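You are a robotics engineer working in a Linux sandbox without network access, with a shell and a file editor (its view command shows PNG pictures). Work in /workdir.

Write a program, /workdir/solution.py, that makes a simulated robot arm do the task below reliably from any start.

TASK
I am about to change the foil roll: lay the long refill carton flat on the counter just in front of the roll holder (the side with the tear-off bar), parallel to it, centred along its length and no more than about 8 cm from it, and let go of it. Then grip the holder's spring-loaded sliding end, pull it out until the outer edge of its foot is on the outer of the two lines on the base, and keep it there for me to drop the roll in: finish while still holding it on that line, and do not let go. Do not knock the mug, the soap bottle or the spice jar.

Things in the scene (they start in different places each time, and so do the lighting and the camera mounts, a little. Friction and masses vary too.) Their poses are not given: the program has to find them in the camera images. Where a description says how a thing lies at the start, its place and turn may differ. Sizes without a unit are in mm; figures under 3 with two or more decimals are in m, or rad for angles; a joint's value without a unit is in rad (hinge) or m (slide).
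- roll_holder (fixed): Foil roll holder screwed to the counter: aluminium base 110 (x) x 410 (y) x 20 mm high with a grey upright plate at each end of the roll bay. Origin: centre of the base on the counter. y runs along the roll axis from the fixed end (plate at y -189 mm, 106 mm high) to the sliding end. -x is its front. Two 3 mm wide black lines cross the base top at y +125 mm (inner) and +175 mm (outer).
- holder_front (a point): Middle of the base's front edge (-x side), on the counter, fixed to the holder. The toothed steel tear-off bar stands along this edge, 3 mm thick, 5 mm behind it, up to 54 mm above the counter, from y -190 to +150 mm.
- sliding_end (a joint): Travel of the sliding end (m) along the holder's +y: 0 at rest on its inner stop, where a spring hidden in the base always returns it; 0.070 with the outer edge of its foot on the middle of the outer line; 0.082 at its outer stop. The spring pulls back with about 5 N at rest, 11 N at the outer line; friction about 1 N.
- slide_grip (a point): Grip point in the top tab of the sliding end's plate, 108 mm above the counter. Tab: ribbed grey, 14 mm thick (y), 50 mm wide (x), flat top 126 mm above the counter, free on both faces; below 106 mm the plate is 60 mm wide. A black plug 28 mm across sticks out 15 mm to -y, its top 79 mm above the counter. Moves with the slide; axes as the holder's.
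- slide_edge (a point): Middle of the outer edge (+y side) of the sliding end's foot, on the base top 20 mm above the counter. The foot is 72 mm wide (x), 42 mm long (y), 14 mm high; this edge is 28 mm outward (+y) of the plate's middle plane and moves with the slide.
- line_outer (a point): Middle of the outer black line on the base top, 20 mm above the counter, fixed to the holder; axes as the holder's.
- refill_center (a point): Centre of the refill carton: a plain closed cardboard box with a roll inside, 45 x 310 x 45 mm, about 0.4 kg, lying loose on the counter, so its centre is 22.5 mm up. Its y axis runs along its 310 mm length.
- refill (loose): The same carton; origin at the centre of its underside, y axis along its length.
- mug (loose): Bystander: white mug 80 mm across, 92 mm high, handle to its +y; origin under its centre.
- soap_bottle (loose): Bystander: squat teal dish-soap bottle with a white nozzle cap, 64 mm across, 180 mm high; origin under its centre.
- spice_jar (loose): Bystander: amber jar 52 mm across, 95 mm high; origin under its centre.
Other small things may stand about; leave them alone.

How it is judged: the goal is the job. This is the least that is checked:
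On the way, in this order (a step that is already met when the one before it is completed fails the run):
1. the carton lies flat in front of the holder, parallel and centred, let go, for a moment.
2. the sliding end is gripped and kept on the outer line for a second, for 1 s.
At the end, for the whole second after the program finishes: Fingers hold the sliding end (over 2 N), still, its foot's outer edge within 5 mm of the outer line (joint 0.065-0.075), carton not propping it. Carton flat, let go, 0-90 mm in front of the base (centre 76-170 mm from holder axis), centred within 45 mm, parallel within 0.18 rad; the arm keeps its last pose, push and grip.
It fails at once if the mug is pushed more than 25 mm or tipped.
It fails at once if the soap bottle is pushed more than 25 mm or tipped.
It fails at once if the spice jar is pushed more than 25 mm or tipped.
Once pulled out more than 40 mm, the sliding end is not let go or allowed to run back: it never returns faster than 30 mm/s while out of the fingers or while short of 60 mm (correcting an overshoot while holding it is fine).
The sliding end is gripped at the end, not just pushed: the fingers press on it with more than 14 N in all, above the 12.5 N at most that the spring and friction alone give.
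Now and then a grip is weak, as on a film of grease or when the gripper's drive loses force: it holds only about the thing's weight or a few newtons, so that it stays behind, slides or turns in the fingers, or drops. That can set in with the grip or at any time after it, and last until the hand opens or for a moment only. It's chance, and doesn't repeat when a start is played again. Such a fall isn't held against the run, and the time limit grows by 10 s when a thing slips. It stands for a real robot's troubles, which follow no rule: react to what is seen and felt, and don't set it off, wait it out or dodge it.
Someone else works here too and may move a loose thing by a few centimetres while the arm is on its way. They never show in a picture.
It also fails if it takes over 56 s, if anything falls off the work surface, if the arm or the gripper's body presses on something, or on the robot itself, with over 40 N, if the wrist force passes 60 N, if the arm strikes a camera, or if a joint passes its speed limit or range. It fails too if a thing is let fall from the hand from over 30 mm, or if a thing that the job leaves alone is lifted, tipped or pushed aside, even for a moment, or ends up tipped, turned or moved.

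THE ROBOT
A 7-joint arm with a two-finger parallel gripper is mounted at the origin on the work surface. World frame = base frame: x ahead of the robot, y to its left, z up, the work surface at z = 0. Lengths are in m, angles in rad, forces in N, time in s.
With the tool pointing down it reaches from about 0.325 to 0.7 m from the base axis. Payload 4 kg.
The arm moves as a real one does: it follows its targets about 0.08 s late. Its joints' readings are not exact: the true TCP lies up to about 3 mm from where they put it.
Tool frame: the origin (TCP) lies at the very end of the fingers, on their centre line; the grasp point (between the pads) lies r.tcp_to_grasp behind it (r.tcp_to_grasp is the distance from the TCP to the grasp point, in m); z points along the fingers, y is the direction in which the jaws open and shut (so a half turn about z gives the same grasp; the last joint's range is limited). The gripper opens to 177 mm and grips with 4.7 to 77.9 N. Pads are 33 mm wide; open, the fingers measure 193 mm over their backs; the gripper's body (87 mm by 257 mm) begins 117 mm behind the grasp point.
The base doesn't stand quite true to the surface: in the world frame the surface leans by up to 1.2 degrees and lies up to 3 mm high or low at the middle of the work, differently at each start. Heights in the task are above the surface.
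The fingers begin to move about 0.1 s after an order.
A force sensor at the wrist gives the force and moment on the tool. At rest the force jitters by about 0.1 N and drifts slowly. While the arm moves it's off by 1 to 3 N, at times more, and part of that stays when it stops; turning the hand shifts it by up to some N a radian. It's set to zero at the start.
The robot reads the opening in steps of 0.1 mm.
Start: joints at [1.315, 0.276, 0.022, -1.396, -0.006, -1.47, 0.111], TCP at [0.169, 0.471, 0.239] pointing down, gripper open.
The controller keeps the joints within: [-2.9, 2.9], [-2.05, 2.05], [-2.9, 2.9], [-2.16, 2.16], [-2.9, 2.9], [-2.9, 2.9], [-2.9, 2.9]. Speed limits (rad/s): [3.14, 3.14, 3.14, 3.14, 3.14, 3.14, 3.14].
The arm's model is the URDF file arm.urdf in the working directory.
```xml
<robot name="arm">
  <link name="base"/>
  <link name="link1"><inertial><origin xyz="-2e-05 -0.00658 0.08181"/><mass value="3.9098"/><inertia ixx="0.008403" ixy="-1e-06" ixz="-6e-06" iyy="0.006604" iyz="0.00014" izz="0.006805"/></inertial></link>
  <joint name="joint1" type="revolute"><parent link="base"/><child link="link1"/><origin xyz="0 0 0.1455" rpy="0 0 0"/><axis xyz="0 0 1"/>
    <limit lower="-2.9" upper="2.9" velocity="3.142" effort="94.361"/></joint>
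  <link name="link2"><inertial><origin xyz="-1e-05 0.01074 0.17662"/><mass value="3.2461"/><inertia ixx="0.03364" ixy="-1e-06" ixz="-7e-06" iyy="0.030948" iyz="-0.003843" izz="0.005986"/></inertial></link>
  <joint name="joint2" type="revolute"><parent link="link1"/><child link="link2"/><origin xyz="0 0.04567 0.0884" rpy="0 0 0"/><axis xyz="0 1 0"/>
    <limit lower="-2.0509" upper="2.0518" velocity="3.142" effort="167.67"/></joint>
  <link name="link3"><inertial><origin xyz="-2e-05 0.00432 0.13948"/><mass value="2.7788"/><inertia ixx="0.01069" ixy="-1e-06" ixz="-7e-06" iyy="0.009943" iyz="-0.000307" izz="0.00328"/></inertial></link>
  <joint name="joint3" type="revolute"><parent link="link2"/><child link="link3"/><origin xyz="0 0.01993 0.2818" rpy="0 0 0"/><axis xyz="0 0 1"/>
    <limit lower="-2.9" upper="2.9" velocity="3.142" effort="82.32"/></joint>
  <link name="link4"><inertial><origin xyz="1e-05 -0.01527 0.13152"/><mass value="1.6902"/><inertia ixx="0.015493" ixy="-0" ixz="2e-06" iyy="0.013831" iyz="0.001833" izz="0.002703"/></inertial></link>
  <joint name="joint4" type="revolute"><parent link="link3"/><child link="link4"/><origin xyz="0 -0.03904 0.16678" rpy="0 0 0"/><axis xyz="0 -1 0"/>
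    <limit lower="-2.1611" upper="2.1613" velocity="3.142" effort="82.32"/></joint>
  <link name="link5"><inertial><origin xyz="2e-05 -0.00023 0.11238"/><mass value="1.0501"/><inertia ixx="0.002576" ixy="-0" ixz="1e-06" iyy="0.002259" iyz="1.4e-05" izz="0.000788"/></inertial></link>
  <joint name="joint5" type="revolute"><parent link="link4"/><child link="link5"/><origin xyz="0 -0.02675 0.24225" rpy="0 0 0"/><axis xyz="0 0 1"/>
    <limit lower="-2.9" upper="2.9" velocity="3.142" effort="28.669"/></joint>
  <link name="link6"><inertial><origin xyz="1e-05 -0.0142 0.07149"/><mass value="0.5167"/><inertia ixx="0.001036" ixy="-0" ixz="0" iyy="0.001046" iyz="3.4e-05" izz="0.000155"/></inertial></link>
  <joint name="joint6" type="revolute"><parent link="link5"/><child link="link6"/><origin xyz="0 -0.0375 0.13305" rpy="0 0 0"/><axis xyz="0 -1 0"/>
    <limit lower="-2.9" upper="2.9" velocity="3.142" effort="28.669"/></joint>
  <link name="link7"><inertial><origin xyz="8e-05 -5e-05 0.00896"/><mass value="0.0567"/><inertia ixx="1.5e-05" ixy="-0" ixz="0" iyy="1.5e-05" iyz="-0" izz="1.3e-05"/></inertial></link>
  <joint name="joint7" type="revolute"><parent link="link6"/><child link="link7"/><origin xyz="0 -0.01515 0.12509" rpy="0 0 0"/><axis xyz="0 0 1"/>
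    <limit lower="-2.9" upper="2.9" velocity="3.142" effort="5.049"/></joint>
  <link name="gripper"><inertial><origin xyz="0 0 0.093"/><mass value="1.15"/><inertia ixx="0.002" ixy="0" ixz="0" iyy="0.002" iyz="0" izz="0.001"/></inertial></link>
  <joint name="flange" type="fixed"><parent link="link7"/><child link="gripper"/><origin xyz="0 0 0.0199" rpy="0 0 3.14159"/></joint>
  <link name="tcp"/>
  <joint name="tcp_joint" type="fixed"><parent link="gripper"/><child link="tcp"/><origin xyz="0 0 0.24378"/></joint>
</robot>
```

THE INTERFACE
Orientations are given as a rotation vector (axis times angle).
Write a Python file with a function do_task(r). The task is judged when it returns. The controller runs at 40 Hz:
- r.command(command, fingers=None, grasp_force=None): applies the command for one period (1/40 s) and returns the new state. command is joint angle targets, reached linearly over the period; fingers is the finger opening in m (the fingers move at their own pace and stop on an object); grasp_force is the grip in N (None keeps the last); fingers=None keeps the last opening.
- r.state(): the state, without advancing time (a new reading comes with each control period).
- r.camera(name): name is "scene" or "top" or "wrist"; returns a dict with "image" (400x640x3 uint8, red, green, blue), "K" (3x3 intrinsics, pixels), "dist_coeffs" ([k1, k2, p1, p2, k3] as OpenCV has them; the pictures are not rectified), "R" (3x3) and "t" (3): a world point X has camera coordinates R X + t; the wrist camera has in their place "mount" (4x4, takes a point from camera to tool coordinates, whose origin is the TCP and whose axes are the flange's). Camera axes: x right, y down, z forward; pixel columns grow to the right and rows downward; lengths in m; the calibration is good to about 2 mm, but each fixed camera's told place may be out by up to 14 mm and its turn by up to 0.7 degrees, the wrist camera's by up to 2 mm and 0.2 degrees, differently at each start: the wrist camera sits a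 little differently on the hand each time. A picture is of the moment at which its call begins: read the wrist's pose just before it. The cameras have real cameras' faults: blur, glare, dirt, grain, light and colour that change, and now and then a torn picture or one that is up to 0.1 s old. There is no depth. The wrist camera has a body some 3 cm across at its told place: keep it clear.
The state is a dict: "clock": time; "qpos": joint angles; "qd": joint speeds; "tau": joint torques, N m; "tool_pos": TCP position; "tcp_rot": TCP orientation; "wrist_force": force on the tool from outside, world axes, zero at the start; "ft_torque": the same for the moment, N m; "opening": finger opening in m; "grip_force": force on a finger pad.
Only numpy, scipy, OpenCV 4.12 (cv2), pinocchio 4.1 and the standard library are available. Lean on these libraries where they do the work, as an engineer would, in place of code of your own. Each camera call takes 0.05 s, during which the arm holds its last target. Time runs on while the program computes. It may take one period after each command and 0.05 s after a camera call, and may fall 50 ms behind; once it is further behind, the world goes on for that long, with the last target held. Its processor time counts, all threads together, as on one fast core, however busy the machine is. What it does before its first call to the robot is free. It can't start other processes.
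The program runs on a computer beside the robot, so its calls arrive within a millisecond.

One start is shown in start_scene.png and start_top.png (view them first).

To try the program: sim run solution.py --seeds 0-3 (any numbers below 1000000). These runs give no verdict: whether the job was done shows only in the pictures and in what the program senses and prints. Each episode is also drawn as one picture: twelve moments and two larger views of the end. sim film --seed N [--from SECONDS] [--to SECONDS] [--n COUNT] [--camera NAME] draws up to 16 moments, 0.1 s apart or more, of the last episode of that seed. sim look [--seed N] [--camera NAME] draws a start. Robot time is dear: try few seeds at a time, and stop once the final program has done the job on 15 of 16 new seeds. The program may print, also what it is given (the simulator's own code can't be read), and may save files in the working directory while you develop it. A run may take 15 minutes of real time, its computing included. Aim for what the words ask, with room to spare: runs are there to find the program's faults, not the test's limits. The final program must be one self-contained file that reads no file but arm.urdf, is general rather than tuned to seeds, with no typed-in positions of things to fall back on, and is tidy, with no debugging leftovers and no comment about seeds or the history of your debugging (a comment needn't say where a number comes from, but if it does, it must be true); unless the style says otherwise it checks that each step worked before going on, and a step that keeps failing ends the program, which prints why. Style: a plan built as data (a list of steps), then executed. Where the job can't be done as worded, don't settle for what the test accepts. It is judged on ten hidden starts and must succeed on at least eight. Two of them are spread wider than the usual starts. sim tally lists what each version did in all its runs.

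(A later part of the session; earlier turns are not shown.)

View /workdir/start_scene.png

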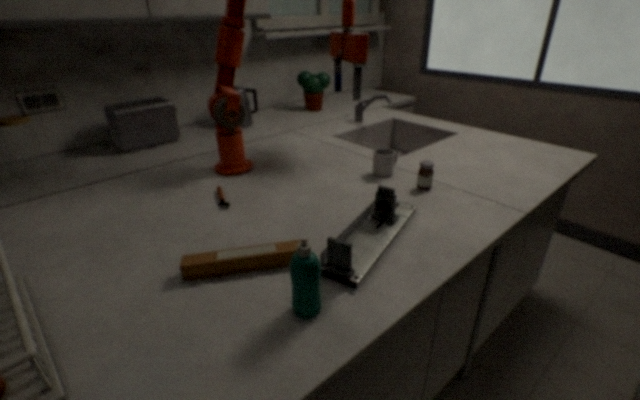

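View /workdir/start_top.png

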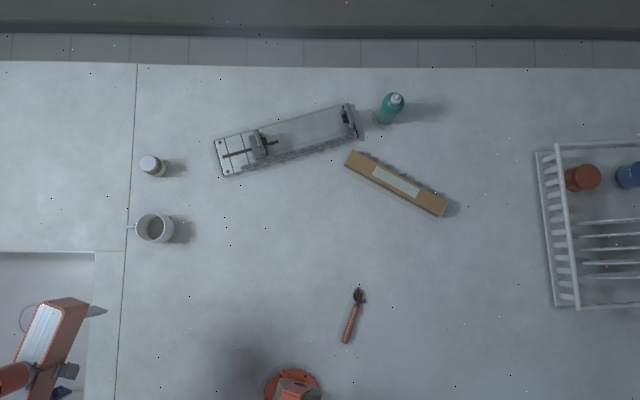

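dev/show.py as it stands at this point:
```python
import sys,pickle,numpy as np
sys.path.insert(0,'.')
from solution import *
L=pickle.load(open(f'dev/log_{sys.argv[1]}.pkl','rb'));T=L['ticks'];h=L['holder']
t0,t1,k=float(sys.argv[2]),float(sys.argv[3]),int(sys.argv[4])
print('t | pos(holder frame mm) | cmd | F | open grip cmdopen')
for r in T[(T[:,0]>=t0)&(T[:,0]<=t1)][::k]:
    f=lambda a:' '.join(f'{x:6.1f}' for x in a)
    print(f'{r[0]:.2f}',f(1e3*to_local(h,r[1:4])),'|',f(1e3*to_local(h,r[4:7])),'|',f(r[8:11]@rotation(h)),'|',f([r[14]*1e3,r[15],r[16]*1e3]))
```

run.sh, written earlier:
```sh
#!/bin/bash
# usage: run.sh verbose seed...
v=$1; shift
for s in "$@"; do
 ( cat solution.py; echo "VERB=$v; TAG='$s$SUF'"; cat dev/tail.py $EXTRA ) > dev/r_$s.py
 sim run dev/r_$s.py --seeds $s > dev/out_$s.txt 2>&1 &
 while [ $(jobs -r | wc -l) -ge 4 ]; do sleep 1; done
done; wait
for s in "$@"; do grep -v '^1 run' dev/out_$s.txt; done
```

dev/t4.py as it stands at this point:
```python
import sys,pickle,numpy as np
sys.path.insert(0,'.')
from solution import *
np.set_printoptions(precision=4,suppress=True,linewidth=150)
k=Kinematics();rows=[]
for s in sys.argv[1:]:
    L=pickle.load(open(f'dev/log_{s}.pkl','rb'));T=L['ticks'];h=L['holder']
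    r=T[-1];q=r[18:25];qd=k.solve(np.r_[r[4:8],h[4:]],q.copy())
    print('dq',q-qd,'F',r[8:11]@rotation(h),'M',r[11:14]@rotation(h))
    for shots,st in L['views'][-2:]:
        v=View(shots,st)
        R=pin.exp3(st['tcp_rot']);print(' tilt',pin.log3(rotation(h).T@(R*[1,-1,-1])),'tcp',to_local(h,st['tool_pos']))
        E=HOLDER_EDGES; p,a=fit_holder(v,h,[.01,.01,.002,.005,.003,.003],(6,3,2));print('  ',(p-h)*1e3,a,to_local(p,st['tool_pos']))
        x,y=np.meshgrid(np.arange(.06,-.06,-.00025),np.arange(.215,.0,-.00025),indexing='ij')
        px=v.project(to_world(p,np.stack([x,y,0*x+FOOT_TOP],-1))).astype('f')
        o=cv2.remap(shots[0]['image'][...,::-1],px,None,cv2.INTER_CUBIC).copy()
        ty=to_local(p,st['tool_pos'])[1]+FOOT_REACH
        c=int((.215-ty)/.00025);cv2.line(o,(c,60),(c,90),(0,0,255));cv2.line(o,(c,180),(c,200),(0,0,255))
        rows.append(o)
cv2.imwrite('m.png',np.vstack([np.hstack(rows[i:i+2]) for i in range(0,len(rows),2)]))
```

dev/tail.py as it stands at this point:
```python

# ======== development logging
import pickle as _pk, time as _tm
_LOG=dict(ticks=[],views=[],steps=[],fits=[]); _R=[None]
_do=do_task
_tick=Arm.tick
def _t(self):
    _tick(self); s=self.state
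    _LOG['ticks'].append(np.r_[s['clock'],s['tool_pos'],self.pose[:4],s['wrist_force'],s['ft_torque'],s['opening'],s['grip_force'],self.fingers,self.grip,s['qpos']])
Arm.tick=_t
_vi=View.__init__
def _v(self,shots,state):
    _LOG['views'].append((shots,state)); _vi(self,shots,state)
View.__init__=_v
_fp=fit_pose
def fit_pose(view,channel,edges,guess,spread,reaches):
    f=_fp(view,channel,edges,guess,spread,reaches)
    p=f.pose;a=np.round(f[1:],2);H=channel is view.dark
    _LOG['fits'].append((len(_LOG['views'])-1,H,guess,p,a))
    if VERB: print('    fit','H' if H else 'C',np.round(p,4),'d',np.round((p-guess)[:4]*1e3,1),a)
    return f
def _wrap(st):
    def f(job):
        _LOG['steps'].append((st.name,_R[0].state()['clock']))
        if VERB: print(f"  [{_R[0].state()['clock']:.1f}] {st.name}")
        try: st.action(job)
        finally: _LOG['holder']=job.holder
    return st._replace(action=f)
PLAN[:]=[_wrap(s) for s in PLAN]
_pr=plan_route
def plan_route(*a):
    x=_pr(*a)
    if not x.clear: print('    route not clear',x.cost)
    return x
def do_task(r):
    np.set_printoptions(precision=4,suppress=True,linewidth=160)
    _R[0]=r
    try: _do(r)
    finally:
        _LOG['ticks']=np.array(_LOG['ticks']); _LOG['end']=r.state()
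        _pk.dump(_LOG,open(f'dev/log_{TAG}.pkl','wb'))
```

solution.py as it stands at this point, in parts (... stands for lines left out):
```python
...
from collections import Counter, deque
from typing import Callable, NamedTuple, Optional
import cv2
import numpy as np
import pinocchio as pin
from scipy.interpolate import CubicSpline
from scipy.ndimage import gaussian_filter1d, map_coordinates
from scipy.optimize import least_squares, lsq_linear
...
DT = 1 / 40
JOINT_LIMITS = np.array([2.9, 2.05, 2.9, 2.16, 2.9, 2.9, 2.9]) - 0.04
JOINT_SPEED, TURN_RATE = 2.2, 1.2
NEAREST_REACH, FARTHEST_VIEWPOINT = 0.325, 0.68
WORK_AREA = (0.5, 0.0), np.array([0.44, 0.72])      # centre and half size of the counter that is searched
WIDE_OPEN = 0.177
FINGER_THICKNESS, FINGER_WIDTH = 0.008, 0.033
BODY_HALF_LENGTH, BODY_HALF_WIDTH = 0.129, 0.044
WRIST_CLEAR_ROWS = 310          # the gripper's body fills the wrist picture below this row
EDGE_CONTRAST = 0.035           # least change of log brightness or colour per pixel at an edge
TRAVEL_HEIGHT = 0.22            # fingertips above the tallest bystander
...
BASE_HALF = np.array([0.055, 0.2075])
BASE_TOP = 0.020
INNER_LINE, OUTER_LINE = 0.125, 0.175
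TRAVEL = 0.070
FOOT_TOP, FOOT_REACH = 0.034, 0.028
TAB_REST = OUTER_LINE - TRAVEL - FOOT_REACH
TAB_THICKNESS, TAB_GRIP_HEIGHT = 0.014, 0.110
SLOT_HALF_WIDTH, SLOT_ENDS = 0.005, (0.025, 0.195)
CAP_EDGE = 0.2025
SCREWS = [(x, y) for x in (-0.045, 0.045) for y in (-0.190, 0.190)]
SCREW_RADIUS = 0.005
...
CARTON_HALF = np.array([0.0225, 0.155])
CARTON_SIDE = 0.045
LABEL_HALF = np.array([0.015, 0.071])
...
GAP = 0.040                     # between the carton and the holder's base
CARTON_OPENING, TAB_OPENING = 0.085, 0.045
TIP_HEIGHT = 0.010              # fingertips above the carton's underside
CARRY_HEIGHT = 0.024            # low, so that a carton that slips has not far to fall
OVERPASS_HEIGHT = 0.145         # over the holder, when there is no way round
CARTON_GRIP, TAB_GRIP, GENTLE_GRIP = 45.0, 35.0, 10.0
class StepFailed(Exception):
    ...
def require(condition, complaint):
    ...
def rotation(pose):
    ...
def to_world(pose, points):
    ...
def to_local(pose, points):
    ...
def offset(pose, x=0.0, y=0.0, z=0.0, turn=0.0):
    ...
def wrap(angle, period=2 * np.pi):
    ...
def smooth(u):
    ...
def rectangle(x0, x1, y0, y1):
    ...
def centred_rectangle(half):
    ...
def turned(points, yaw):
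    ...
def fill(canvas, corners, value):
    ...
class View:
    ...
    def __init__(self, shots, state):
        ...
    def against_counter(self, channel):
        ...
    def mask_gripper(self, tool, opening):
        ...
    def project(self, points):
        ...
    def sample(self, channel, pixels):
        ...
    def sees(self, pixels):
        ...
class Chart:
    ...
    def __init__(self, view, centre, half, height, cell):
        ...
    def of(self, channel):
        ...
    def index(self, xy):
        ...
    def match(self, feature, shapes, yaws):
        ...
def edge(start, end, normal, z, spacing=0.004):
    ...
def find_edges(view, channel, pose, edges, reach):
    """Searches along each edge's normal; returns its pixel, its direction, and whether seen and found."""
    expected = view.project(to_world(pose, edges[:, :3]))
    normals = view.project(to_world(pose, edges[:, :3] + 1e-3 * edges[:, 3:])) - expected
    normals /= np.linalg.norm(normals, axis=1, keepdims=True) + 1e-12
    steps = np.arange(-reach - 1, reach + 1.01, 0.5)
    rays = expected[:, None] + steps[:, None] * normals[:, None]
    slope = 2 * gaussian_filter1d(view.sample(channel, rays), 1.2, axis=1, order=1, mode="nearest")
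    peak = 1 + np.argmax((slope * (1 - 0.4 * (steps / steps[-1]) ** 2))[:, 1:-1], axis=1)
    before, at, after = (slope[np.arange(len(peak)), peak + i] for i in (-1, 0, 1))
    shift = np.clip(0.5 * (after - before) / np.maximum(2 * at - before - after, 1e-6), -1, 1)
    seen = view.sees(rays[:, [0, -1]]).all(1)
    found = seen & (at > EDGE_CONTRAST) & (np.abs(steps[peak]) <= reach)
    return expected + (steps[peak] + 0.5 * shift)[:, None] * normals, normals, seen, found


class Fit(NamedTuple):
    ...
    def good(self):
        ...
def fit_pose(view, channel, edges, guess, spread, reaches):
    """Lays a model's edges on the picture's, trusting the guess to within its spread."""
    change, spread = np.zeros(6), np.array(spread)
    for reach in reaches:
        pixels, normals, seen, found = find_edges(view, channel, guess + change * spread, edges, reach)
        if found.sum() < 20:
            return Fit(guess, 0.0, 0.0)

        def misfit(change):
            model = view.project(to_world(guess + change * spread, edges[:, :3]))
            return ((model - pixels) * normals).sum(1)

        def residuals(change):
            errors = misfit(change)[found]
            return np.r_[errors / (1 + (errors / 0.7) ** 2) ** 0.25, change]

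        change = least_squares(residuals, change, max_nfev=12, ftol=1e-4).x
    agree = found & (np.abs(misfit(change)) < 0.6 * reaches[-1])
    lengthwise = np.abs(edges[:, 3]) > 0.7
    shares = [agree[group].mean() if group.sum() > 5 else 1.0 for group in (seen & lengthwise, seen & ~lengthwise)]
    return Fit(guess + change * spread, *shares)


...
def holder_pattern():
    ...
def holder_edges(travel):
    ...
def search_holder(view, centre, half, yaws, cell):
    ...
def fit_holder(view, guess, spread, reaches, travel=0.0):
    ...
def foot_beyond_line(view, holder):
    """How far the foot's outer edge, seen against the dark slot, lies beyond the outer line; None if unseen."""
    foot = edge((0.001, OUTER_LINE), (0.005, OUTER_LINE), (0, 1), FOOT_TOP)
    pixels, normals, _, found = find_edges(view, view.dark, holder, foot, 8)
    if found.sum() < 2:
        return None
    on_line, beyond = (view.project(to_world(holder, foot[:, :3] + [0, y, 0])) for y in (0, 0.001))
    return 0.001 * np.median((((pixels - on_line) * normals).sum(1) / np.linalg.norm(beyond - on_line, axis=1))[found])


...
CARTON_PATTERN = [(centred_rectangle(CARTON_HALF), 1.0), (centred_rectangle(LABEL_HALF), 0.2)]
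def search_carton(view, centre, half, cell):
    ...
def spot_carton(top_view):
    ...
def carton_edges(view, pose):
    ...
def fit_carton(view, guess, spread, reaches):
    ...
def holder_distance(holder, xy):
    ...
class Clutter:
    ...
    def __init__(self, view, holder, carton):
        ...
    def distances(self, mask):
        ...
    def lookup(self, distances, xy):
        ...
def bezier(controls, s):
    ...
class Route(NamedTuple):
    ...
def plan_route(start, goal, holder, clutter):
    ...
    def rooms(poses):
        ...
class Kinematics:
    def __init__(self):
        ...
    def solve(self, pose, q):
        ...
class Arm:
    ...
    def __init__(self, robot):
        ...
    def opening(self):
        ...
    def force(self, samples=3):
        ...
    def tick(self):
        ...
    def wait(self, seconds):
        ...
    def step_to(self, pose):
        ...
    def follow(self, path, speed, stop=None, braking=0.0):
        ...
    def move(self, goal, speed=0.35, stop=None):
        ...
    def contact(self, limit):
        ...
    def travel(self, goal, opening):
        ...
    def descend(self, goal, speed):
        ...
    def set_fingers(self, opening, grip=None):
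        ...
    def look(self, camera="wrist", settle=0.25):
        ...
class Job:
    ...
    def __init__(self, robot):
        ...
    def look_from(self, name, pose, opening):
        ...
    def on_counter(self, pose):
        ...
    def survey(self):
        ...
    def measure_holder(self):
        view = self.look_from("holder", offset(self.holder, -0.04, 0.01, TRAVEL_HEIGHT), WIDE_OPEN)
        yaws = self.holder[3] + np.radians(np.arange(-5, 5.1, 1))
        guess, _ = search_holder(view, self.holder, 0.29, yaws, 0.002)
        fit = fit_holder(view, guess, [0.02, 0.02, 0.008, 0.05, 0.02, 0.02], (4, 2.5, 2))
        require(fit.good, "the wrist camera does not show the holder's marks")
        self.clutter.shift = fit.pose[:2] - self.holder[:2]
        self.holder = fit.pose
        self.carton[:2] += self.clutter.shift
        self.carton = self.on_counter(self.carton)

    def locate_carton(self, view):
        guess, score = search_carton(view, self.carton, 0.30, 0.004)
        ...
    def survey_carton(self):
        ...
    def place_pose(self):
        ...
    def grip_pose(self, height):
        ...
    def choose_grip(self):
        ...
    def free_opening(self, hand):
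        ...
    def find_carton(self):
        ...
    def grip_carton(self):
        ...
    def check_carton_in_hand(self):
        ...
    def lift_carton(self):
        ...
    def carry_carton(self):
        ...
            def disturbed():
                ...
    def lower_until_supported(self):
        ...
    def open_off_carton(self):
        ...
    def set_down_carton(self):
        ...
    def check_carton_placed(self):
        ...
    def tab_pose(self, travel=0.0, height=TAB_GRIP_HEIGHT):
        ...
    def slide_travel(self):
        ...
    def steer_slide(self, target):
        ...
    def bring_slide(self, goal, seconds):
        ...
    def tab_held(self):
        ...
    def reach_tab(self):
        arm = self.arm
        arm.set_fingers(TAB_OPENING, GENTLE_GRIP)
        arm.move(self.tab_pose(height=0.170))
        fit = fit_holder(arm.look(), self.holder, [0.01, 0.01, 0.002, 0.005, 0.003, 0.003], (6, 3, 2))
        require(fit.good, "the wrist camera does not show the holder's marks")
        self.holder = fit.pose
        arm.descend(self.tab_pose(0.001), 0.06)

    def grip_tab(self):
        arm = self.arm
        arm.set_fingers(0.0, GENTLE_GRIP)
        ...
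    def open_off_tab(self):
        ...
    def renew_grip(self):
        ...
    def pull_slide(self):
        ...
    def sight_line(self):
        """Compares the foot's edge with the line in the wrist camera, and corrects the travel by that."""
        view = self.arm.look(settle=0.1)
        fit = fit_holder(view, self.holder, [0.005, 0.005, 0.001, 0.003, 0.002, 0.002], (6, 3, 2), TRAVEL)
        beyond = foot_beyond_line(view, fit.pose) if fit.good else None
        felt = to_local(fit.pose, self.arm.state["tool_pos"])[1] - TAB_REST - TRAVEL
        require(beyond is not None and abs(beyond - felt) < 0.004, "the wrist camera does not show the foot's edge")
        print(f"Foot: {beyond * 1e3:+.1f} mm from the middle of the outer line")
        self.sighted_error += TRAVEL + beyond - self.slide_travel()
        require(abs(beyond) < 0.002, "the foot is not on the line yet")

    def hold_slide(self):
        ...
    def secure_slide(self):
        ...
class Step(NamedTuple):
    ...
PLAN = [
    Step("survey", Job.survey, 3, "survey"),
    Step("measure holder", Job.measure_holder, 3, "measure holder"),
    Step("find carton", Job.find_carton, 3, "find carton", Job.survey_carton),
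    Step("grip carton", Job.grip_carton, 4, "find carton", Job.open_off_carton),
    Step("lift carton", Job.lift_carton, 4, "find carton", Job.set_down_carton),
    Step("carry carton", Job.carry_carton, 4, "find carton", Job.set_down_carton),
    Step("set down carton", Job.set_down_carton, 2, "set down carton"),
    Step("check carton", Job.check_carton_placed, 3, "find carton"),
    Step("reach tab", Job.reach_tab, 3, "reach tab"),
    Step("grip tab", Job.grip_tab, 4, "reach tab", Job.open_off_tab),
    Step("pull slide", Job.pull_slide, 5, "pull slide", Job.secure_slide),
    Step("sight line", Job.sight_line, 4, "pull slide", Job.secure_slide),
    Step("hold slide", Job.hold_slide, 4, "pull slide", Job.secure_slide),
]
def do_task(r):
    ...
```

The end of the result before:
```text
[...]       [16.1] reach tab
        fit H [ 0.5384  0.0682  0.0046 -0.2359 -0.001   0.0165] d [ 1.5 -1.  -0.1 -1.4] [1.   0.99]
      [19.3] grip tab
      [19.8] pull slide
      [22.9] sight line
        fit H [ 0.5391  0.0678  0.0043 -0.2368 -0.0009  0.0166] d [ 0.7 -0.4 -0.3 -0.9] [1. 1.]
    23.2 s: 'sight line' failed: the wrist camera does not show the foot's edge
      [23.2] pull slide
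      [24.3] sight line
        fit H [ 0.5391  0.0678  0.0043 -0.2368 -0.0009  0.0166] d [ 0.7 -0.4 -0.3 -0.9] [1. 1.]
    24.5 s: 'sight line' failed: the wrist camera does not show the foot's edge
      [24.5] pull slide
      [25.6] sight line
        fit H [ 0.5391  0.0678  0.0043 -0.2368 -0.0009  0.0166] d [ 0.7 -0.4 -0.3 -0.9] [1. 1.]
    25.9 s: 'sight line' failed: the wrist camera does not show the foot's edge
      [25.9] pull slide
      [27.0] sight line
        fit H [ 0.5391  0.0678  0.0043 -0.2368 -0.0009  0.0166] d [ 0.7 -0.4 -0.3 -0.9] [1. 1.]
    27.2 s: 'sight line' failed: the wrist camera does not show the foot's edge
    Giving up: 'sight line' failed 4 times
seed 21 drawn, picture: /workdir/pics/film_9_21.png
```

```bash
cd /workdir; cat > dev/t5.py <<'E'
import sys,pickle,numpy as np
sys.path.insert(0,'.')
from solution import *
np.set_printoptions(precision=3,suppress=True,linewidth=170)
rows=[]
for s in sys.argv[1:]:
    L=pickle.load(open(f'dev/log_{s}.pkl','rb'));T=L['ticks'];h=L['holder']
    shots,st=L['views'][-1];v=View(shots,st)
    p=fit_holder(v,h,[0.005, 0.005, 0.001, 0.003, 0.002, 0.002],(6,3,2),TRAVEL).pose
    foot = edge((0.001, OUTER_LINE), (0.005, OUTER_LINE), (0, 1), FOOT_TOP)
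    px,n,seen,found=find_edges(v,v.dark,p,foot,8);print(s,seen,found,foot_beyond_line(v,p),(to_local(p,st['tool_pos'])[1]-.147)*1e3)
    im=shots[0]['image'][...,::-1].copy();im[...,2][v.clear==0]=200
    o=cv2.resize(im[150:270,205:325],None,fx=4,fy=4,interpolation=cv2.INTER_CUBIC)
    for q in px:cv2.circle(o,tuple(((q-[205,150]+.5)*4).astype(int)),1,(0,255,0))
    rows.append(o)
cv2.imwrite('m.png',np.vstack([np.hstack(rows[i:i+4]) for i in range(0,len(rows),4)]))
E
python3 dev/t5.py 13 36 58 21; python3 dev/show.py 21 19.2 24 5
```

View /workdir/m.png

```text
13 [False False False] [False False False] None 0.1258525692708068
36 [False False False] [False False False] None -0.2538152273220684
58 [False False False] [False False False] None 0.6176502632098124
21 [False False False] [False False False] None 0.1606927713102002
t | pos(holder frame mm) | cmd | F | open grip cmdopen
19.21   -0.2   78.3   98.9 |   -0.0   78.0   98.5 |    0.2    0.2   -0.2 |   45.0    0.0   45.0
19.33   -0.0   78.4   98.6 |    0.0   78.0   98.5 |   -0.3   -0.2    0.3 |   45.0    0.0    0.0
19.46    0.1   78.2   98.6 |    0.0   78.0   98.5 |   -0.2   -0.1   -0.0 |   32.7    0.0    0.0
19.58    0.0   77.4   98.6 |    0.0   78.0   98.5 |    0.3   -1.4   -1.4 |   13.9   10.0    0.0
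19.71    0.0   77.4   98.6 |    0.0   78.0   98.5 |    0.5   -1.8   -0.0 |   13.9   35.0    0.0
19.83    0.0   77.4   98.6 |    0.0   78.0   98.5 |    0.4   -1.6   -0.3 |   13.9   35.0    0.0
19.96    0.0   77.4   98.5 |    0.0   77.0   98.5 |    0.2   -1.2    4.2 |   13.9   35.0    0.0
20.08    0.0   77.4   98.5 |   -0.0   77.5   98.5 |    0.4   -1.3    4.3 |   13.9   35.0    0.0
20.21    0.0   77.4   98.5 |   -0.0   78.8   98.5 |    0.3   -1.4    4.4 |   13.9   35.0    0.0
20.33    0.0   77.4   98.5 |    0.0   81.7   98.5 |    0.7   -2.4    5.3 |   13.9   35.0    0.0
20.46    0.1   77.4   98.5 |   -0.0   86.4   98.5 |   -2.2   -3.9    5.8 |   13.9   35.1    0.0
20.58    0.1   80.0   98.5 |    0.0   93.5   98.5 |   -2.6   -7.1    6.3 |   13.9   35.2    0.0
20.71    0.2   86.6   98.4 |    0.0  101.1   98.5 |   -3.8   -7.9    6.7 |   13.9   35.3    0.0
20.83    0.2   93.6   98.4 |    0.0  108.6   98.5 |   -3.8   -7.3    6.7 |   13.9   35.3    0.0
20.96    0.3  100.6   98.3 |   -0.0  116.1   98.5 |   -4.0   -8.8    6.4 |   13.9   35.3    0.0
21.08    0.3  107.6   98.3 |    0.0  123.5   98.5 |   -4.1   -8.7    6.9 |   13.9   35.4    0.0
21.21    0.4  114.5   98.2 |    0.0  130.8   98.5 |   -4.4   -9.7    7.3 |   14.1   35.4    0.0
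21.33    0.5  121.1   98.2 |   -0.0  137.6   98.5 |   -4.7  -10.6    7.5 |   14.1   35.4    0.0
21.46    0.5  127.3   98.1 |   -0.0  143.9   98.5 |   -5.8  -10.3    6.9 |   14.1   35.4    0.0
21.58    0.6  132.9   98.1 |    0.0  149.4   98.5 |   -5.7  -12.0    7.5 |   14.1   35.5    0.0
21.71    0.6  137.6   98.0 |   -0.0  153.8   98.5 |   -6.2  -11.0    7.5 |   14.1   35.4    0.0
21.83    0.7  141.4   98.0 |   -0.0  157.3   98.5 |   -6.0  -11.5    7.1 |   14.1   35.5    0.0
21.96    0.7  144.2   98.0 |   -0.0  159.5   98.5 |   -5.5  -12.1    7.1 |   14.1   35.5    0.0
22.08    0.7  145.8   98.0 |    0.0  160.8   98.5 |   -5.6  -12.0    7.2 |   14.1   35.5    0.0
22.21    0.7  146.7   98.0 |   -0.0  161.3   98.5 |   -5.7  -12.2    7.2 |   14.1   35.5    0.0
22.33    0.7  147.0   98.0 |   -0.0  161.4   98.5 |   -5.6  -12.1    7.0 |   14.1   35.5    0.0
22.46    0.7  147.0   98.0 |   -0.0  161.4   98.5 |   -5.5  -12.1    7.2 |   14.1   35.5    0.0
22.58    0.7  147.0   98.0 |   -0.0  161.4   98.5 |   -5.6  -12.2    6.9 |   14.1   35.5    0.0
22.71    0.7  147.0   98.0 |   -0.0  161.4   98.5 |   -5.5  -12.1    7.1 |   14.1   35.5    0.0
22.83    0.7  147.0   98.0 |   -0.0  161.4   98.5 |   -5.7  -12.2    7.1 |   14.1   35.5    0.0
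22.96    0.7  147.0   98.0 |   -0.0  161.4   98.5 |   -5.6  -12.3    7.1 |   14.1   35.5    0.0
23.23    0.7  147.0   98.0 |   -0.0  161.4   98.5 |   -5.7  -12.1    7.1 |   14.1   35.5    0.0
23.36    0.7  147.0   98.0 |   -0.0  161.4   98.5 |   -5.6  -12.1    7.1 |   14.1   35.5    0.0
23.48    0.7  147.0   98.0 |   -0.0  161.4   98.5 |   -5.7  -12.1    7.2 |   14.1   35.5    0.0
23.61    0.7  147.0   98.0 |   -0.0  161.4   98.5 |   -5.6  -12.1    7.1 |   14.1   35.5    0.0
23.73    0.7  147.0   98.0 |   -0.0  161.4   98.5 |   -5.7  -12.1    7.1 |   14.1   35.5    0.0
23.86    0.7  147.0   98.0 |   -0.0  161.4   98.5 |   -5.7  -12.0    7.1 |   14.1   35.5    0.0
23.98    0.7  147.0   98.0 |   -0.0  161.4   98.5 |   -5.5  -12.2    7.2 |   14.1   35.5    0.0
```

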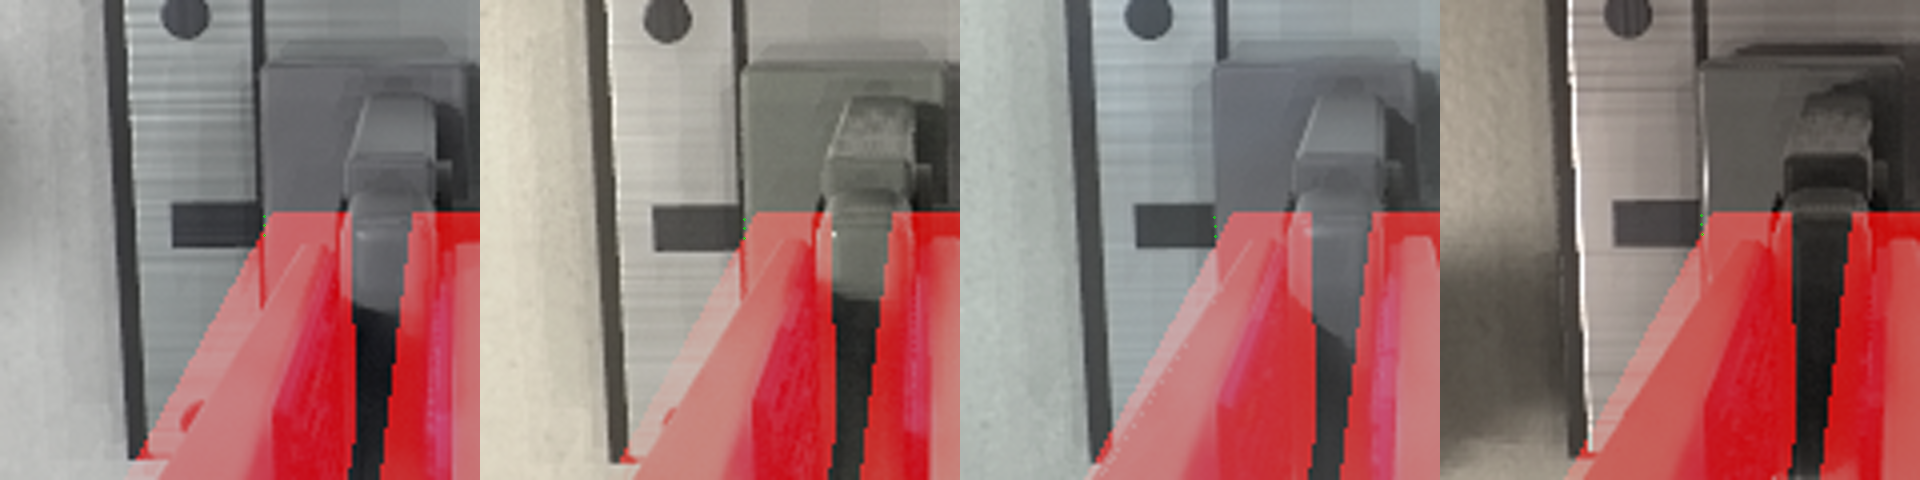

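```bash
cd /workdir; python3 - <<'E'
s=open('solution.py').read()
def rep(a,b):
    global s
    assert s.count(a)==1,a
    s=s.replace(a,b)
rep("found = seen & (at >","found = (at >")
rep("        if found.sum() < 20:","        found &= seen\n        if found.sum() < 20:")
rep("holder, foot, 8)","holder, foot, 6)")
rep('''        beyond = foot_beyond_line(view, fit.pose) if fit.good else None
        felt = to_local(fit.pose, self.arm.state["tool_pos"])[1] - TAB_REST - TRAVEL
        require(beyond is not None and abs(beyond - felt) < 0.004, "the wrist camera does not show the foot's edge")
        print(f"Foot: {beyond * 1e3:+.1f} mm from the middle of the outer line")
''','''        require(fit.good, "the wrist camera does not show the holder's marks")
        by_hand = to_local(fit.pose, self.arm.state["tool_pos"])[1] - TAB_REST - TRAVEL
        beyond = foot_beyond_line(view, fit.pose)
        if beyond is None or abs(beyond - by_hand) > 0.004:
            print("The foot's edge is not clear in the picture; going by the hand's place against the lines")
            beyond = by_hand
        print(f"Foot: {beyond * 1e3:+.1f} mm from the middle of the outer line")
''')
open('solution.py','w').write(s)
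E
python3 dev/t5.py 13 36 58 21; dev/run.sh 0 100 101 102 103 104 105 106 107
```

```text
13 [False False False] [ True  True  True] -0.0016112167097855658 0.1258525692708068
36 [False False False] [ True  True  True] -0.0015259653575499315 -0.2538152273220684
58 [False False False] [ True  True  True] 0.0011474275966790576 0.6176502632098124
21 [False False False] [ True  True  True] -0.0008786764587522909 0.1606927713102002
seed 100: ran (25.33 s, 0.31 s of it while the program computed)
  peaks (forces smoothed over 0.04 s; joint_speed as a share of its limit): {'wrist_N': 13.97, 'joint_speed': 0.69}
  printed:
    Carton: 44 mm in front, -2 mm off centre, 0.002 rad off parallel
    Foot: +0.8 mm from the middle of the outer line
    Done after 24.0 s: the sliding end is held on the outer line
seed 100 drawn, picture: /workdir/pics/film_10_100.png
seed 101: stopped at 53.36 s: the program stopped with an error, or used up its computing time (53.36 s, 1.26 s of it while the program computed)
  peaks (forces smoothed over 0.04 s; joint_speed as a share of its limit): {'wrist_N': 10.14, 'joint_speed': 0.7}
  printed:
    Traceback (most recent call last):
      File "/workdir/dev/r_101.py", line 933, in do_task
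        _pk.dump(_LOG,open(f'dev/log_{TAG}.pkl','wb'))
        ~~~~~~~~^^^^^^^^^^^^^^^^^^^^^^^^^^^^^^^^^^^^^^
    OSError: [Errno 27] File too large
    13.8 s: 'carry carton' failed: the carton keeps meeting something on the way
    28.1 s: 'carry carton' failed: the carton keeps meeting something on the way
    39.5 s: 'carry carton' failed: the carton keeps meeting something on the way
    50.7 s: 'carry carton' failed: the carton keeps meeting something on the way
    Giving up: 'carry carton' failed 4 times
seed 101 drawn, picture: /workdir/pics/film_11_101.png
seed 102: ran (25.39 s, 0.47 s of it while the program computed)
  peaks (forces smoothed over 0.04 s; joint_speed as a share of its limit): {'wrist_N': 12.58, 'joint_speed': 0.69}; upsets: ['refill was moved 26 mm at 3.5 s']
  printed:
    Carton: 42 mm in front, 3 mm off centre, 0.003 rad off parallel
    Foot: -1.1 mm from the middle of the outer line
    Done after 24.1 s: the sliding end is held on the outer line
seed 102 drawn, picture: /workdir/pics/film_12_102.png
seed 103: ran (25.19 s, 0.47 s of it while the program computed)
  peaks (forces smoothed over 0.04 s; joint_speed as a share of its limit): {'wrist_N': 12.99, 'joint_speed': 0.69}; upsets: ['refill was moved 18 mm at 3.9 s']
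  printed:
    Carton: 43 mm in front, -3 mm off centre, 0.000 rad off parallel
    Foot: -1.7 mm from the middle of the outer line
    Done after 23.9 s: the sliding end is held on the outer line
seed 103 drawn, picture: /workdir/pics/film_13_103.png
seed 104: ran (25.68 s, 0.56 s of it while the program computed)
  peaks (forces smoothed over 0.04 s; joint_speed as a share of its limit): {'wrist_N': 12.97, 'joint_speed': 0.69}
  printed:
    Carton: 43 mm in front, -2 mm off centre, 0.007 rad off parallel
    Foot: -0.2 mm from the middle of the outer line
    Done after 24.4 s: the sliding end is held on the outer line
seed 104 drawn, picture: /workdir/pics/film_14_104.png
seed 105: ran (28.75 s, 0.53 s of it while the program computed)
  peaks (forces smoothed over 0.04 s; joint_speed as a share of its limit): {'wrist_N': 12.54, 'joint_speed': 0.69}; upsets: ['refill was moved 29 mm at 4.4 s']
  printed:
    5.3 s: 'grip carton' failed: the carton is no longer where it was seen
    Carton: 42 mm in front, -2 mm off centre, 0.007 rad off parallel
    Foot: -1.9 mm from the middle of the outer line
    Done after 27.4 s: the sliding end is held on the outer line
seed 105 drawn, picture: /workdir/pics/film_16_105.png
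seed 106: ran (25.17 s, 0.54 s of it while the program computed)
  peaks (forces smoothed over 0.04 s; joint_speed as a share of its limit): {'wrist_N': 12.3, 'joint_speed': 0.69}
  printed:
    Carton: 42 mm in front, -1 mm off centre, 0.006 rad off parallel
    Foot: +0.0 mm from the middle of the outer line
    Done after 23.9 s: the sliding end is held on the outer line
seed 106 drawn, picture: /workdir/pics/film_15_106.png
seed 107: ran (25.42 s, 0.52 s of it while the program computed)
  peaks (forces smoothed over 0.04 s; joint_speed as a share of its limit): {'wrist_N': 12.7, 'joint_speed': 0.69}
  printed:
    Carton: 42 mm in front, -0 mm off centre, 0.001 rad off parallel
    Foot: -0.8 mm from the middle of the outer line
    Done after 24.1 s: the sliding end is held on the outer line
seed 107 drawn, picture: /workdir/pics/film_17_107.png
```

View /workdir/pics/film_11_101.png

```bash
cd /workdir; sed -i "s/_LOG\['views'\].append((shots,state))/_LOG['views'].append(([shots[1]]*3,state))/" dev/tail.py
cat > dev/x_short.py <<'E'
PLAN[5]=PLAN[5]._replace(tries=1,recover=None)
E
EXTRA=dev/x_short.py dev/run.sh 1 101; python3 dev/show.py 101 7 14 3
```

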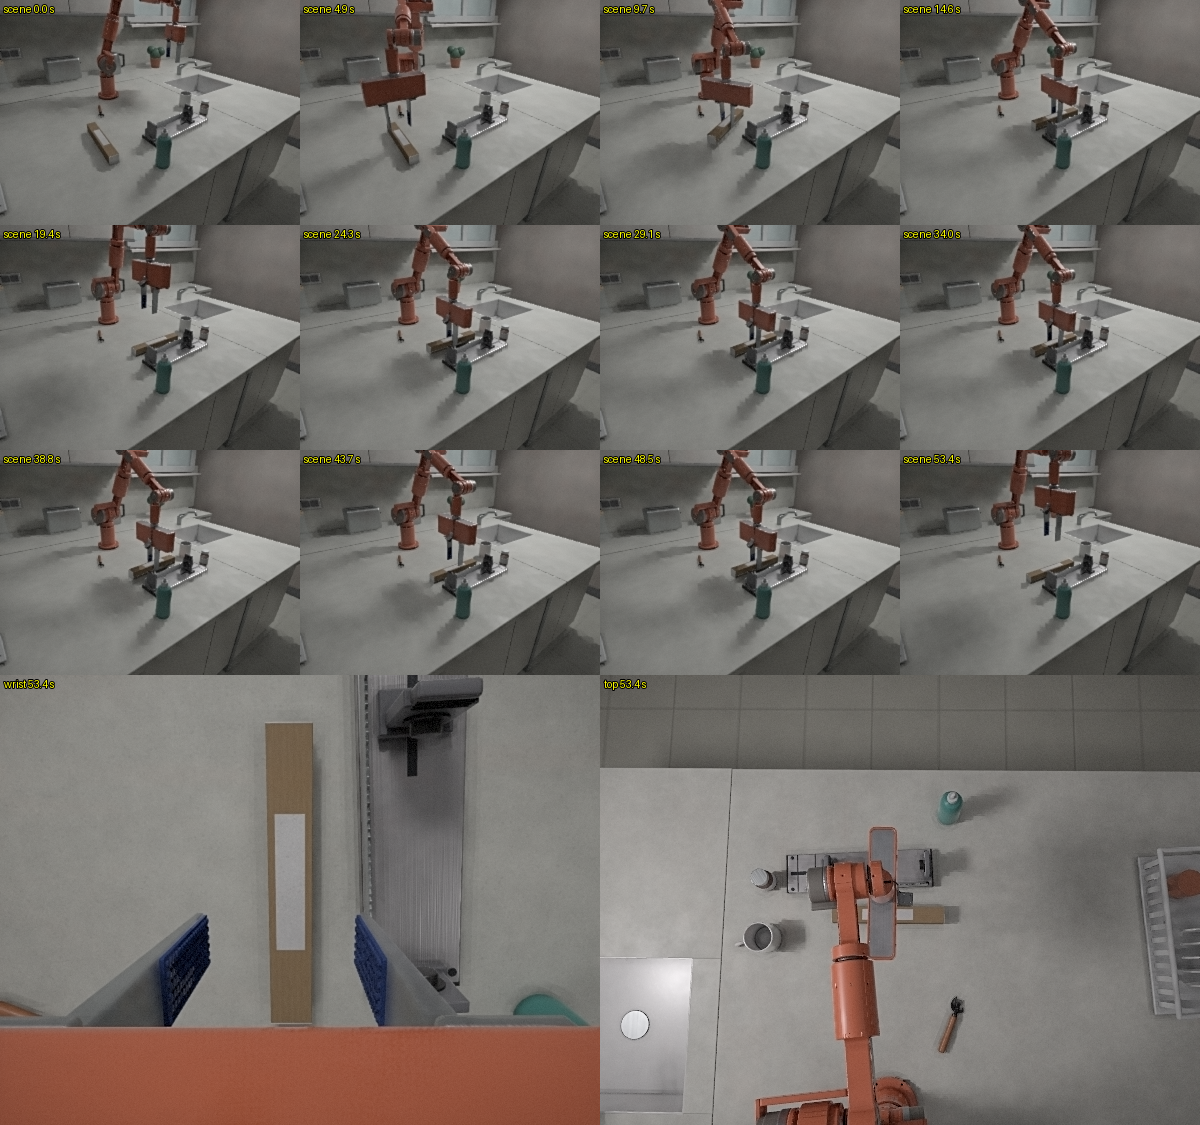

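```text
seed 101: ran (14.97 s, 0.53 s of it while the program computed)
  peaks (forces smoothed over 0.04 s; joint_speed as a share of its limit): {'wrist_N': 9.11, 'joint_speed': 0.43}
  printed:
      [0.0] survey
      [0.4] measure holder
        fit H [ 0.64    0.0954  0.0017  0.0697  0.0028 -0.016 ] d [-0.  -1.6  1.7 -0.1] [1. 1.]
      [2.4] find carton
        fit C [ 0.5355 -0.3045 -0.0014 -1.6479  0.0028 -0.016 ] d [-1.5  0.1 -0.4 -7.3] [1. 1.]
      [4.2] grip carton
        fit C [ 0.534  -0.3056 -0.0002 -1.6497  0.0028 -0.016 ] d [-1.5 -1.1  1.3 -1.8] [1. 1.]
      [7.1] lift carton
        fit C [ 0.5333 -0.3057  0.0252 -1.6522  0.0028 -0.016 ] d [-0.4 -0.1  1.4 -2.4] [1. 1.]
      [8.0] carry carton
        fit C [ 0.5103 -0.0405  0.0274 -2.8794  0.0028 -0.016 ] d [ 0.1 -0.5  3.6 -2.7] [1. 1.]
        fit C [ 0.5199  0.0552  0.0267 -3.0711  0.0028 -0.016 ] d [-0.8 -0.2  2.8  2.3] [1. 1.]
        fit C [ 0.5156  0.0383  0.0266 -3.1493  0.0028 -0.016 ] d [-0.5 -1.9  2.8 -5.1] [1. 1.]
        fit C [ 0.5184  0.0394  0.0264 -3.1292  0.0028 -0.016 ] d [-0.8  1.8  2.6 -0.1] [1. 1.]
    13.7 s: 'carry carton' failed: the carton keeps meeting something on the way
    Giving up: 'carry carton' failed 1 times
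seed 101 drawn, picture: /workdir/pics/film_18_101.png
t | pos(holder frame mm) | cmd | F | open grip cmdopen
7.00 -133.4 -392.6   10.9 | -133.6 -392.7   10.9 |    0.5   -0.2    0.2 |   48.6    0.0    0.0
7.08 -133.5 -392.7   10.9 | -133.6 -392.7   10.9 |    0.4   -0.2    0.7 |   44.7   45.0    0.0
7.15 -133.5 -392.7   10.9 | -133.6 -392.7   11.1 |    0.7   -0.2   -0.1 |   44.7   45.0    0.0
7.22 -133.5 -392.7   10.9 | -133.6 -392.7   13.6 |    0.9   -0.0   -0.3 |   44.7   45.0    0.0
7.30 -134.5 -392.0   11.0 | -133.6 -392.7   19.2 |    0.8   -0.5   -3.0 |   44.7   45.0    0.0
7.38 -137.6 -390.2   14.3 | -133.6 -392.7   26.1 |   -1.4    0.1   -5.4 |   44.7   45.0    0.0
7.45 -138.1 -389.9   21.9 | -133.6 -392.7   31.8 |   -1.3    0.3   -4.8 |   44.7   45.0    0.0
7.53 -135.0 -391.5   29.2 | -133.6 -392.7   34.6 |    0.7   -0.5   -3.2 |   44.7   45.0    0.0
7.60 -133.1 -392.3   33.2 | -133.6 -392.7   34.9 |    0.6   -0.1   -2.3 |   44.7   45.0    0.0
7.67 -133.6 -391.9   33.8 | -133.6 -392.7   34.9 |    0.3    0.1   -3.9 |   44.7   45.0    0.0
7.75 -133.9 -392.0   33.9 | -133.6 -392.7   34.9 |    0.5   -0.2   -4.1 |   44.7   45.0    0.0
8.03 -133.8 -392.6   34.6 | -133.6 -392.6   34.9 |    0.5   -0.2   -3.9 |   44.7   45.0    0.0
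8.10 -133.9 -392.8   34.8 | -133.6 -392.4   34.9 |    0.3   -0.2   -4.0 |   44.7   45.0    0.0
8.18 -133.8 -392.8   34.9 | -133.5 -391.4   34.9 |    0.6   -0.5   -3.9 |   44.7   45.0    0.0
8.25 -133.6 -392.9   35.6 | -133.2 -389.3   34.9 |    0.7   -0.6   -4.2 |   44.7   45.0    0.0
8.32 -133.0 -391.3   36.4 | -132.7 -385.7   34.9 |    1.3   -1.3   -3.2 |   44.7   45.0    0.0
8.40 -132.6 -387.0   36.1 | -132.1 -380.4   34.8 |    1.6   -0.0   -4.4 |   44.7   45.0    0.0
8.47 -131.9 -381.1   35.8 | -131.3 -373.6   34.8 |    0.4   -0.5   -4.6 |   44.7   45.0    0.0
8.55 -130.8 -373.7   35.8 | -130.5 -365.2   34.8 |    0.1   -1.4   -4.1 |   44.7   45.0    0.0
8.62 -129.6 -364.9   35.7 | -129.7 -355.7   34.8 |    0.4    1.6   -2.8 |   44.7   45.0    0.0
8.70 -128.7 -355.3   35.7 | -129.0 -345.4   34.7 |    1.5   -0.2   -3.3 |   44.7   45.0    0.0
8.78 -128.1 -345.0   35.8 | -128.6 -334.7   34.7 |   -0.6   -0.8   -3.5 |   44.7   45.0    0.0
8.85 -127.7 -334.3   35.8 | -128.6 -324.0   34.7 |    1.2   -0.5   -5.2 |   44.7   45.0    0.0
8.93 -127.6 -323.6   35.9 | -129.1 -313.7   34.7 |    0.5   -0.1   -4.1 |   44.7   45.0    0.0
9.00 -128.0 -313.0   35.9 | -130.0 -304.0   34.7 |    0.2   -0.6   -2.2 |   44.7   45.0    0.0
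9.07 -128.7 -302.8   35.9 | -131.5 -294.9   34.7 |    1.9   -0.4   -2.6 |   44.7   45.0    0.0
9.15 -129.8 -293.0   36.0 | -133.4 -286.4   34.7 |    1.6    0.8   -4.6 |   44.7   45.0    0.0
9.22 -131.5 -283.9   36.0 | -135.6 -278.2   34.7 |    1.6   -0.9   -4.2 |   44.7   45.0    0.0
9.30 -133.9 -276.1   36.1 | -138.0 -269.9   34.8 |    0.4   -0.8   -4.3 |   44.7   45.0    0.0
9.38 -136.5 -268.2   36.1 | -140.4 -261.1   34.8 |    0.8   -0.6   -5.2 |   44.7   45.0    0.0
9.45 -139.3 -260.4   36.2 | -142.4 -251.2   34.8 |   -0.5   -1.0   -3.7 |   44.7   45.0    0.0
9.53 -141.7 -251.1   36.3 | -144.1 -239.7   34.8 |   -0.5   -0.7   -3.5 |   44.7   45.0    0.0
9.60 -143.1 -239.2   36.3 | -145.1 -226.3   34.8 |    0.9   -1.1   -3.3 |   44.7   45.0    0.0
9.68 -144.1 -225.6   36.3 | -145.4 -210.8   34.8 |    0.5   -0.7   -2.5 |   44.7   45.0    0.0
9.75 -144.4 -209.9   36.3 | -144.9 -193.1   34.8 |    2.0   -0.5   -3.9 |   44.7   45.0    0.0
9.82 -144.0 -192.6   36.4 | -143.6 -173.4   34.7 |   -1.3   -2.1    0.3 |   44.7   45.0    0.0
9.90 -142.6 -173.2   36.5 | -141.6 -152.2   34.6 |    0.6   -0.8   -1.4 |   44.7   45.0    0.0
9.97 -140.3 -151.8   36.4 | -139.6 -135.6   34.6 |    1.1    1.6   -4.2 |   44.7   45.0    0.0
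10.05 -137.7 -132.6   36.3 | -138.5 -127.2   34.5 |   -0.1    3.6   -3.6 |   44.7   45.0    0.0
10.12 -136.8 -124.8   36.3 | -138.4 -126.3   34.5 |    0.4    1.6   -4.4 |   44.7   45.0    0.0
10.20 -136.9 -124.6   36.1 | -138.4 -126.3   34.5 |    0.5   -1.2   -4.0 |   44.7   45.0    0.0
10.28 -137.4 -125.7   35.9 | -138.4 -126.3   34.5 |    0.9   -0.1   -4.2 |   44.7   45.0    0.0
10.50 -137.9 -126.9   35.5 | -138.4 -125.6   34.5 |    0.5   -1.3   -3.9 |   44.7   45.0    0.0
10.57 -138.1 -126.4   35.4 | -138.2 -121.8   34.5 |    0.5   -2.1   -4.1 |   44.7   45.0    0.0
10.65 -138.2 -122.7   34.9 | -137.9 -116.3   34.5 |    0.4   -2.0   -5.2 |   44.7   45.0    0.0
10.72 -138.1 -117.1   34.5 | -137.6 -113.7   34.5 |    1.0   -1.2   -4.5 |   44.7   45.0    0.0
10.80 -137.5 -112.3   34.5 | -137.1 -115.9   34.5 |    0.9   -0.0   -4.5 |   44.7   45.0    0.0
10.88 -138.0 -113.9   34.5 | -135.8 -117.6   34.5 |    0.8   -0.9   -5.1 |   44.7   45.0    0.0
10.95 -138.5 -117.3   34.8 | -133.0 -108.5   34.4 |    0.3   -1.3   -4.9 |   44.7   45.0    0.0
11.03 -136.7 -114.8   35.6 | -128.6  -83.3   34.3 |    0.4   -9.4   -4.3 |   44.7   45.0    0.0
11.10 -131.6  -88.7   35.5 | -124.2  -52.7   34.2 |    0.6   -8.3   -2.0 |   44.7   45.0    0.0
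11.18 -125.6  -53.0   34.7 | -122.0  -35.4   34.1 |   -0.1   -2.2   -2.9 |   44.7   45.0    0.0
11.25 -121.8  -31.7   34.8 | -121.4  -31.4   34.1 |    0.5    2.3   -3.7 |   44.7   45.0    0.0
11.32 -122.3  -28.7   34.6 | -121.4  -31.4   34.1 |   -0.2    0.1   -3.8 |   44.7   45.0    0.0
11.40 -122.5  -30.0   34.5 | -121.4  -31.4   34.1 |    0.4   -0.5   -2.7 |   44.7   45.0    0.0
11.68 -121.6  -31.9   34.2 | -121.5  -31.9   34.1 |    0.3   -0.5   -3.8 |   44.7   45.0    0.0
11.75 -121.5  -32.4   34.1 | -122.0  -37.3   34.1 |   -0.2   -0.5   -3.3 |   44.7   45.0    0.0
11.82 -121.3  -36.4   34.1 | -123.7  -51.1   34.2 |    0.7    4.0   -3.0 |   44.7   45.0    0.0
11.90 -123.1  -51.4   33.4 | -127.1  -70.5   34.3 |   -1.0    0.9   -3.4 |   44.7   45.0    0.0
11.97 -126.8  -71.5   33.0 | -131.0  -86.8   34.4 |    1.0   -1.3   -3.2 |   44.7   45.0    0.0
12.05 -131.3  -92.5   33.3 | -133.2  -88.8   34.4 |    1.3   -2.8   -2.9 |   44.7   45.0    0.0
12.12 -136.1  -98.1   33.9 | -131.5  -72.2   34.3 |   -3.1   -6.2   -2.2 |   44.7   45.0    0.0
12.20 -134.0  -81.5   33.7 | -128.4  -54.1   34.3 |   -2.0    1.0   -3.1 |   44.7   45.0    0.0
12.28 -130.9  -57.1   33.5 | -127.0  -46.2   34.2 |    0.1   -2.1   -4.0 |   44.7   45.0    0.0
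12.35 -126.6  -46.4   34.4 | -127.0  -46.2   34.2 |    4.5    1.6   -4.4 |   44.7   45.0    0.0
12.43 -127.0  -46.5   34.3 | -127.0  -46.2   34.2 |    0.3   -0.2   -4.8 |   44.7   45.0    0.0
12.70 -127.2  -48.2   34.3 | -127.0  -46.2   34.2 |    0.3   -0.9   -3.8 |   44.7   45.0    0.0
12.78 -127.0  -47.9   34.3 | -127.1  -48.0   34.2 |    0.5    0.0   -3.9 |   44.7   45.0    0.0
12.85 -127.0  -48.4   34.3 | -127.6  -54.8   34.3 |    0.6    0.1   -3.7 |   44.7   45.0    0.0
12.93 -126.8  -53.4   34.3 | -128.8  -68.8   34.3 |    2.1    2.0   -4.6 |   44.7   45.0    0.0
13.00 -127.2  -67.9   34.2 | -130.4  -86.1   34.4 |    2.2    1.4   -3.7 |   44.7   45.0    0.0
13.07 -128.7  -85.3   34.0 | -131.0  -95.2   34.4 |   -1.8   -1.0   -4.2 |   44.7   45.0    0.0
13.15 -131.2 -100.7   35.1 | -129.1  -83.9   34.3 |   -0.9  -14.4   -0.9 |   44.7   45.0    0.0
13.22 -131.0  -90.4   34.9 | -126.0  -61.8   34.2 |    0.4   -4.4   -2.6 |   44.7   45.0    0.0
13.30 -128.0  -64.8   34.4 | -124.2  -48.6   34.2 |   -1.0   -0.7   -3.3 |   44.7   45.0    0.0
13.38 -123.8  -45.1   34.2 | -124.0  -47.1   34.2 |    2.9    5.4   -3.1 |   44.7   45.0    0.0
13.45 -124.1  -44.2   34.3 | -124.0  -47.1   34.2 |    0.4   -0.7   -3.8 |   44.7   45.0    0.0
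13.53 -124.3  -44.9   34.2 | -124.0  -47.1   34.2 |    0.2   -1.0   -3.3 |   44.7   45.0    0.0
```

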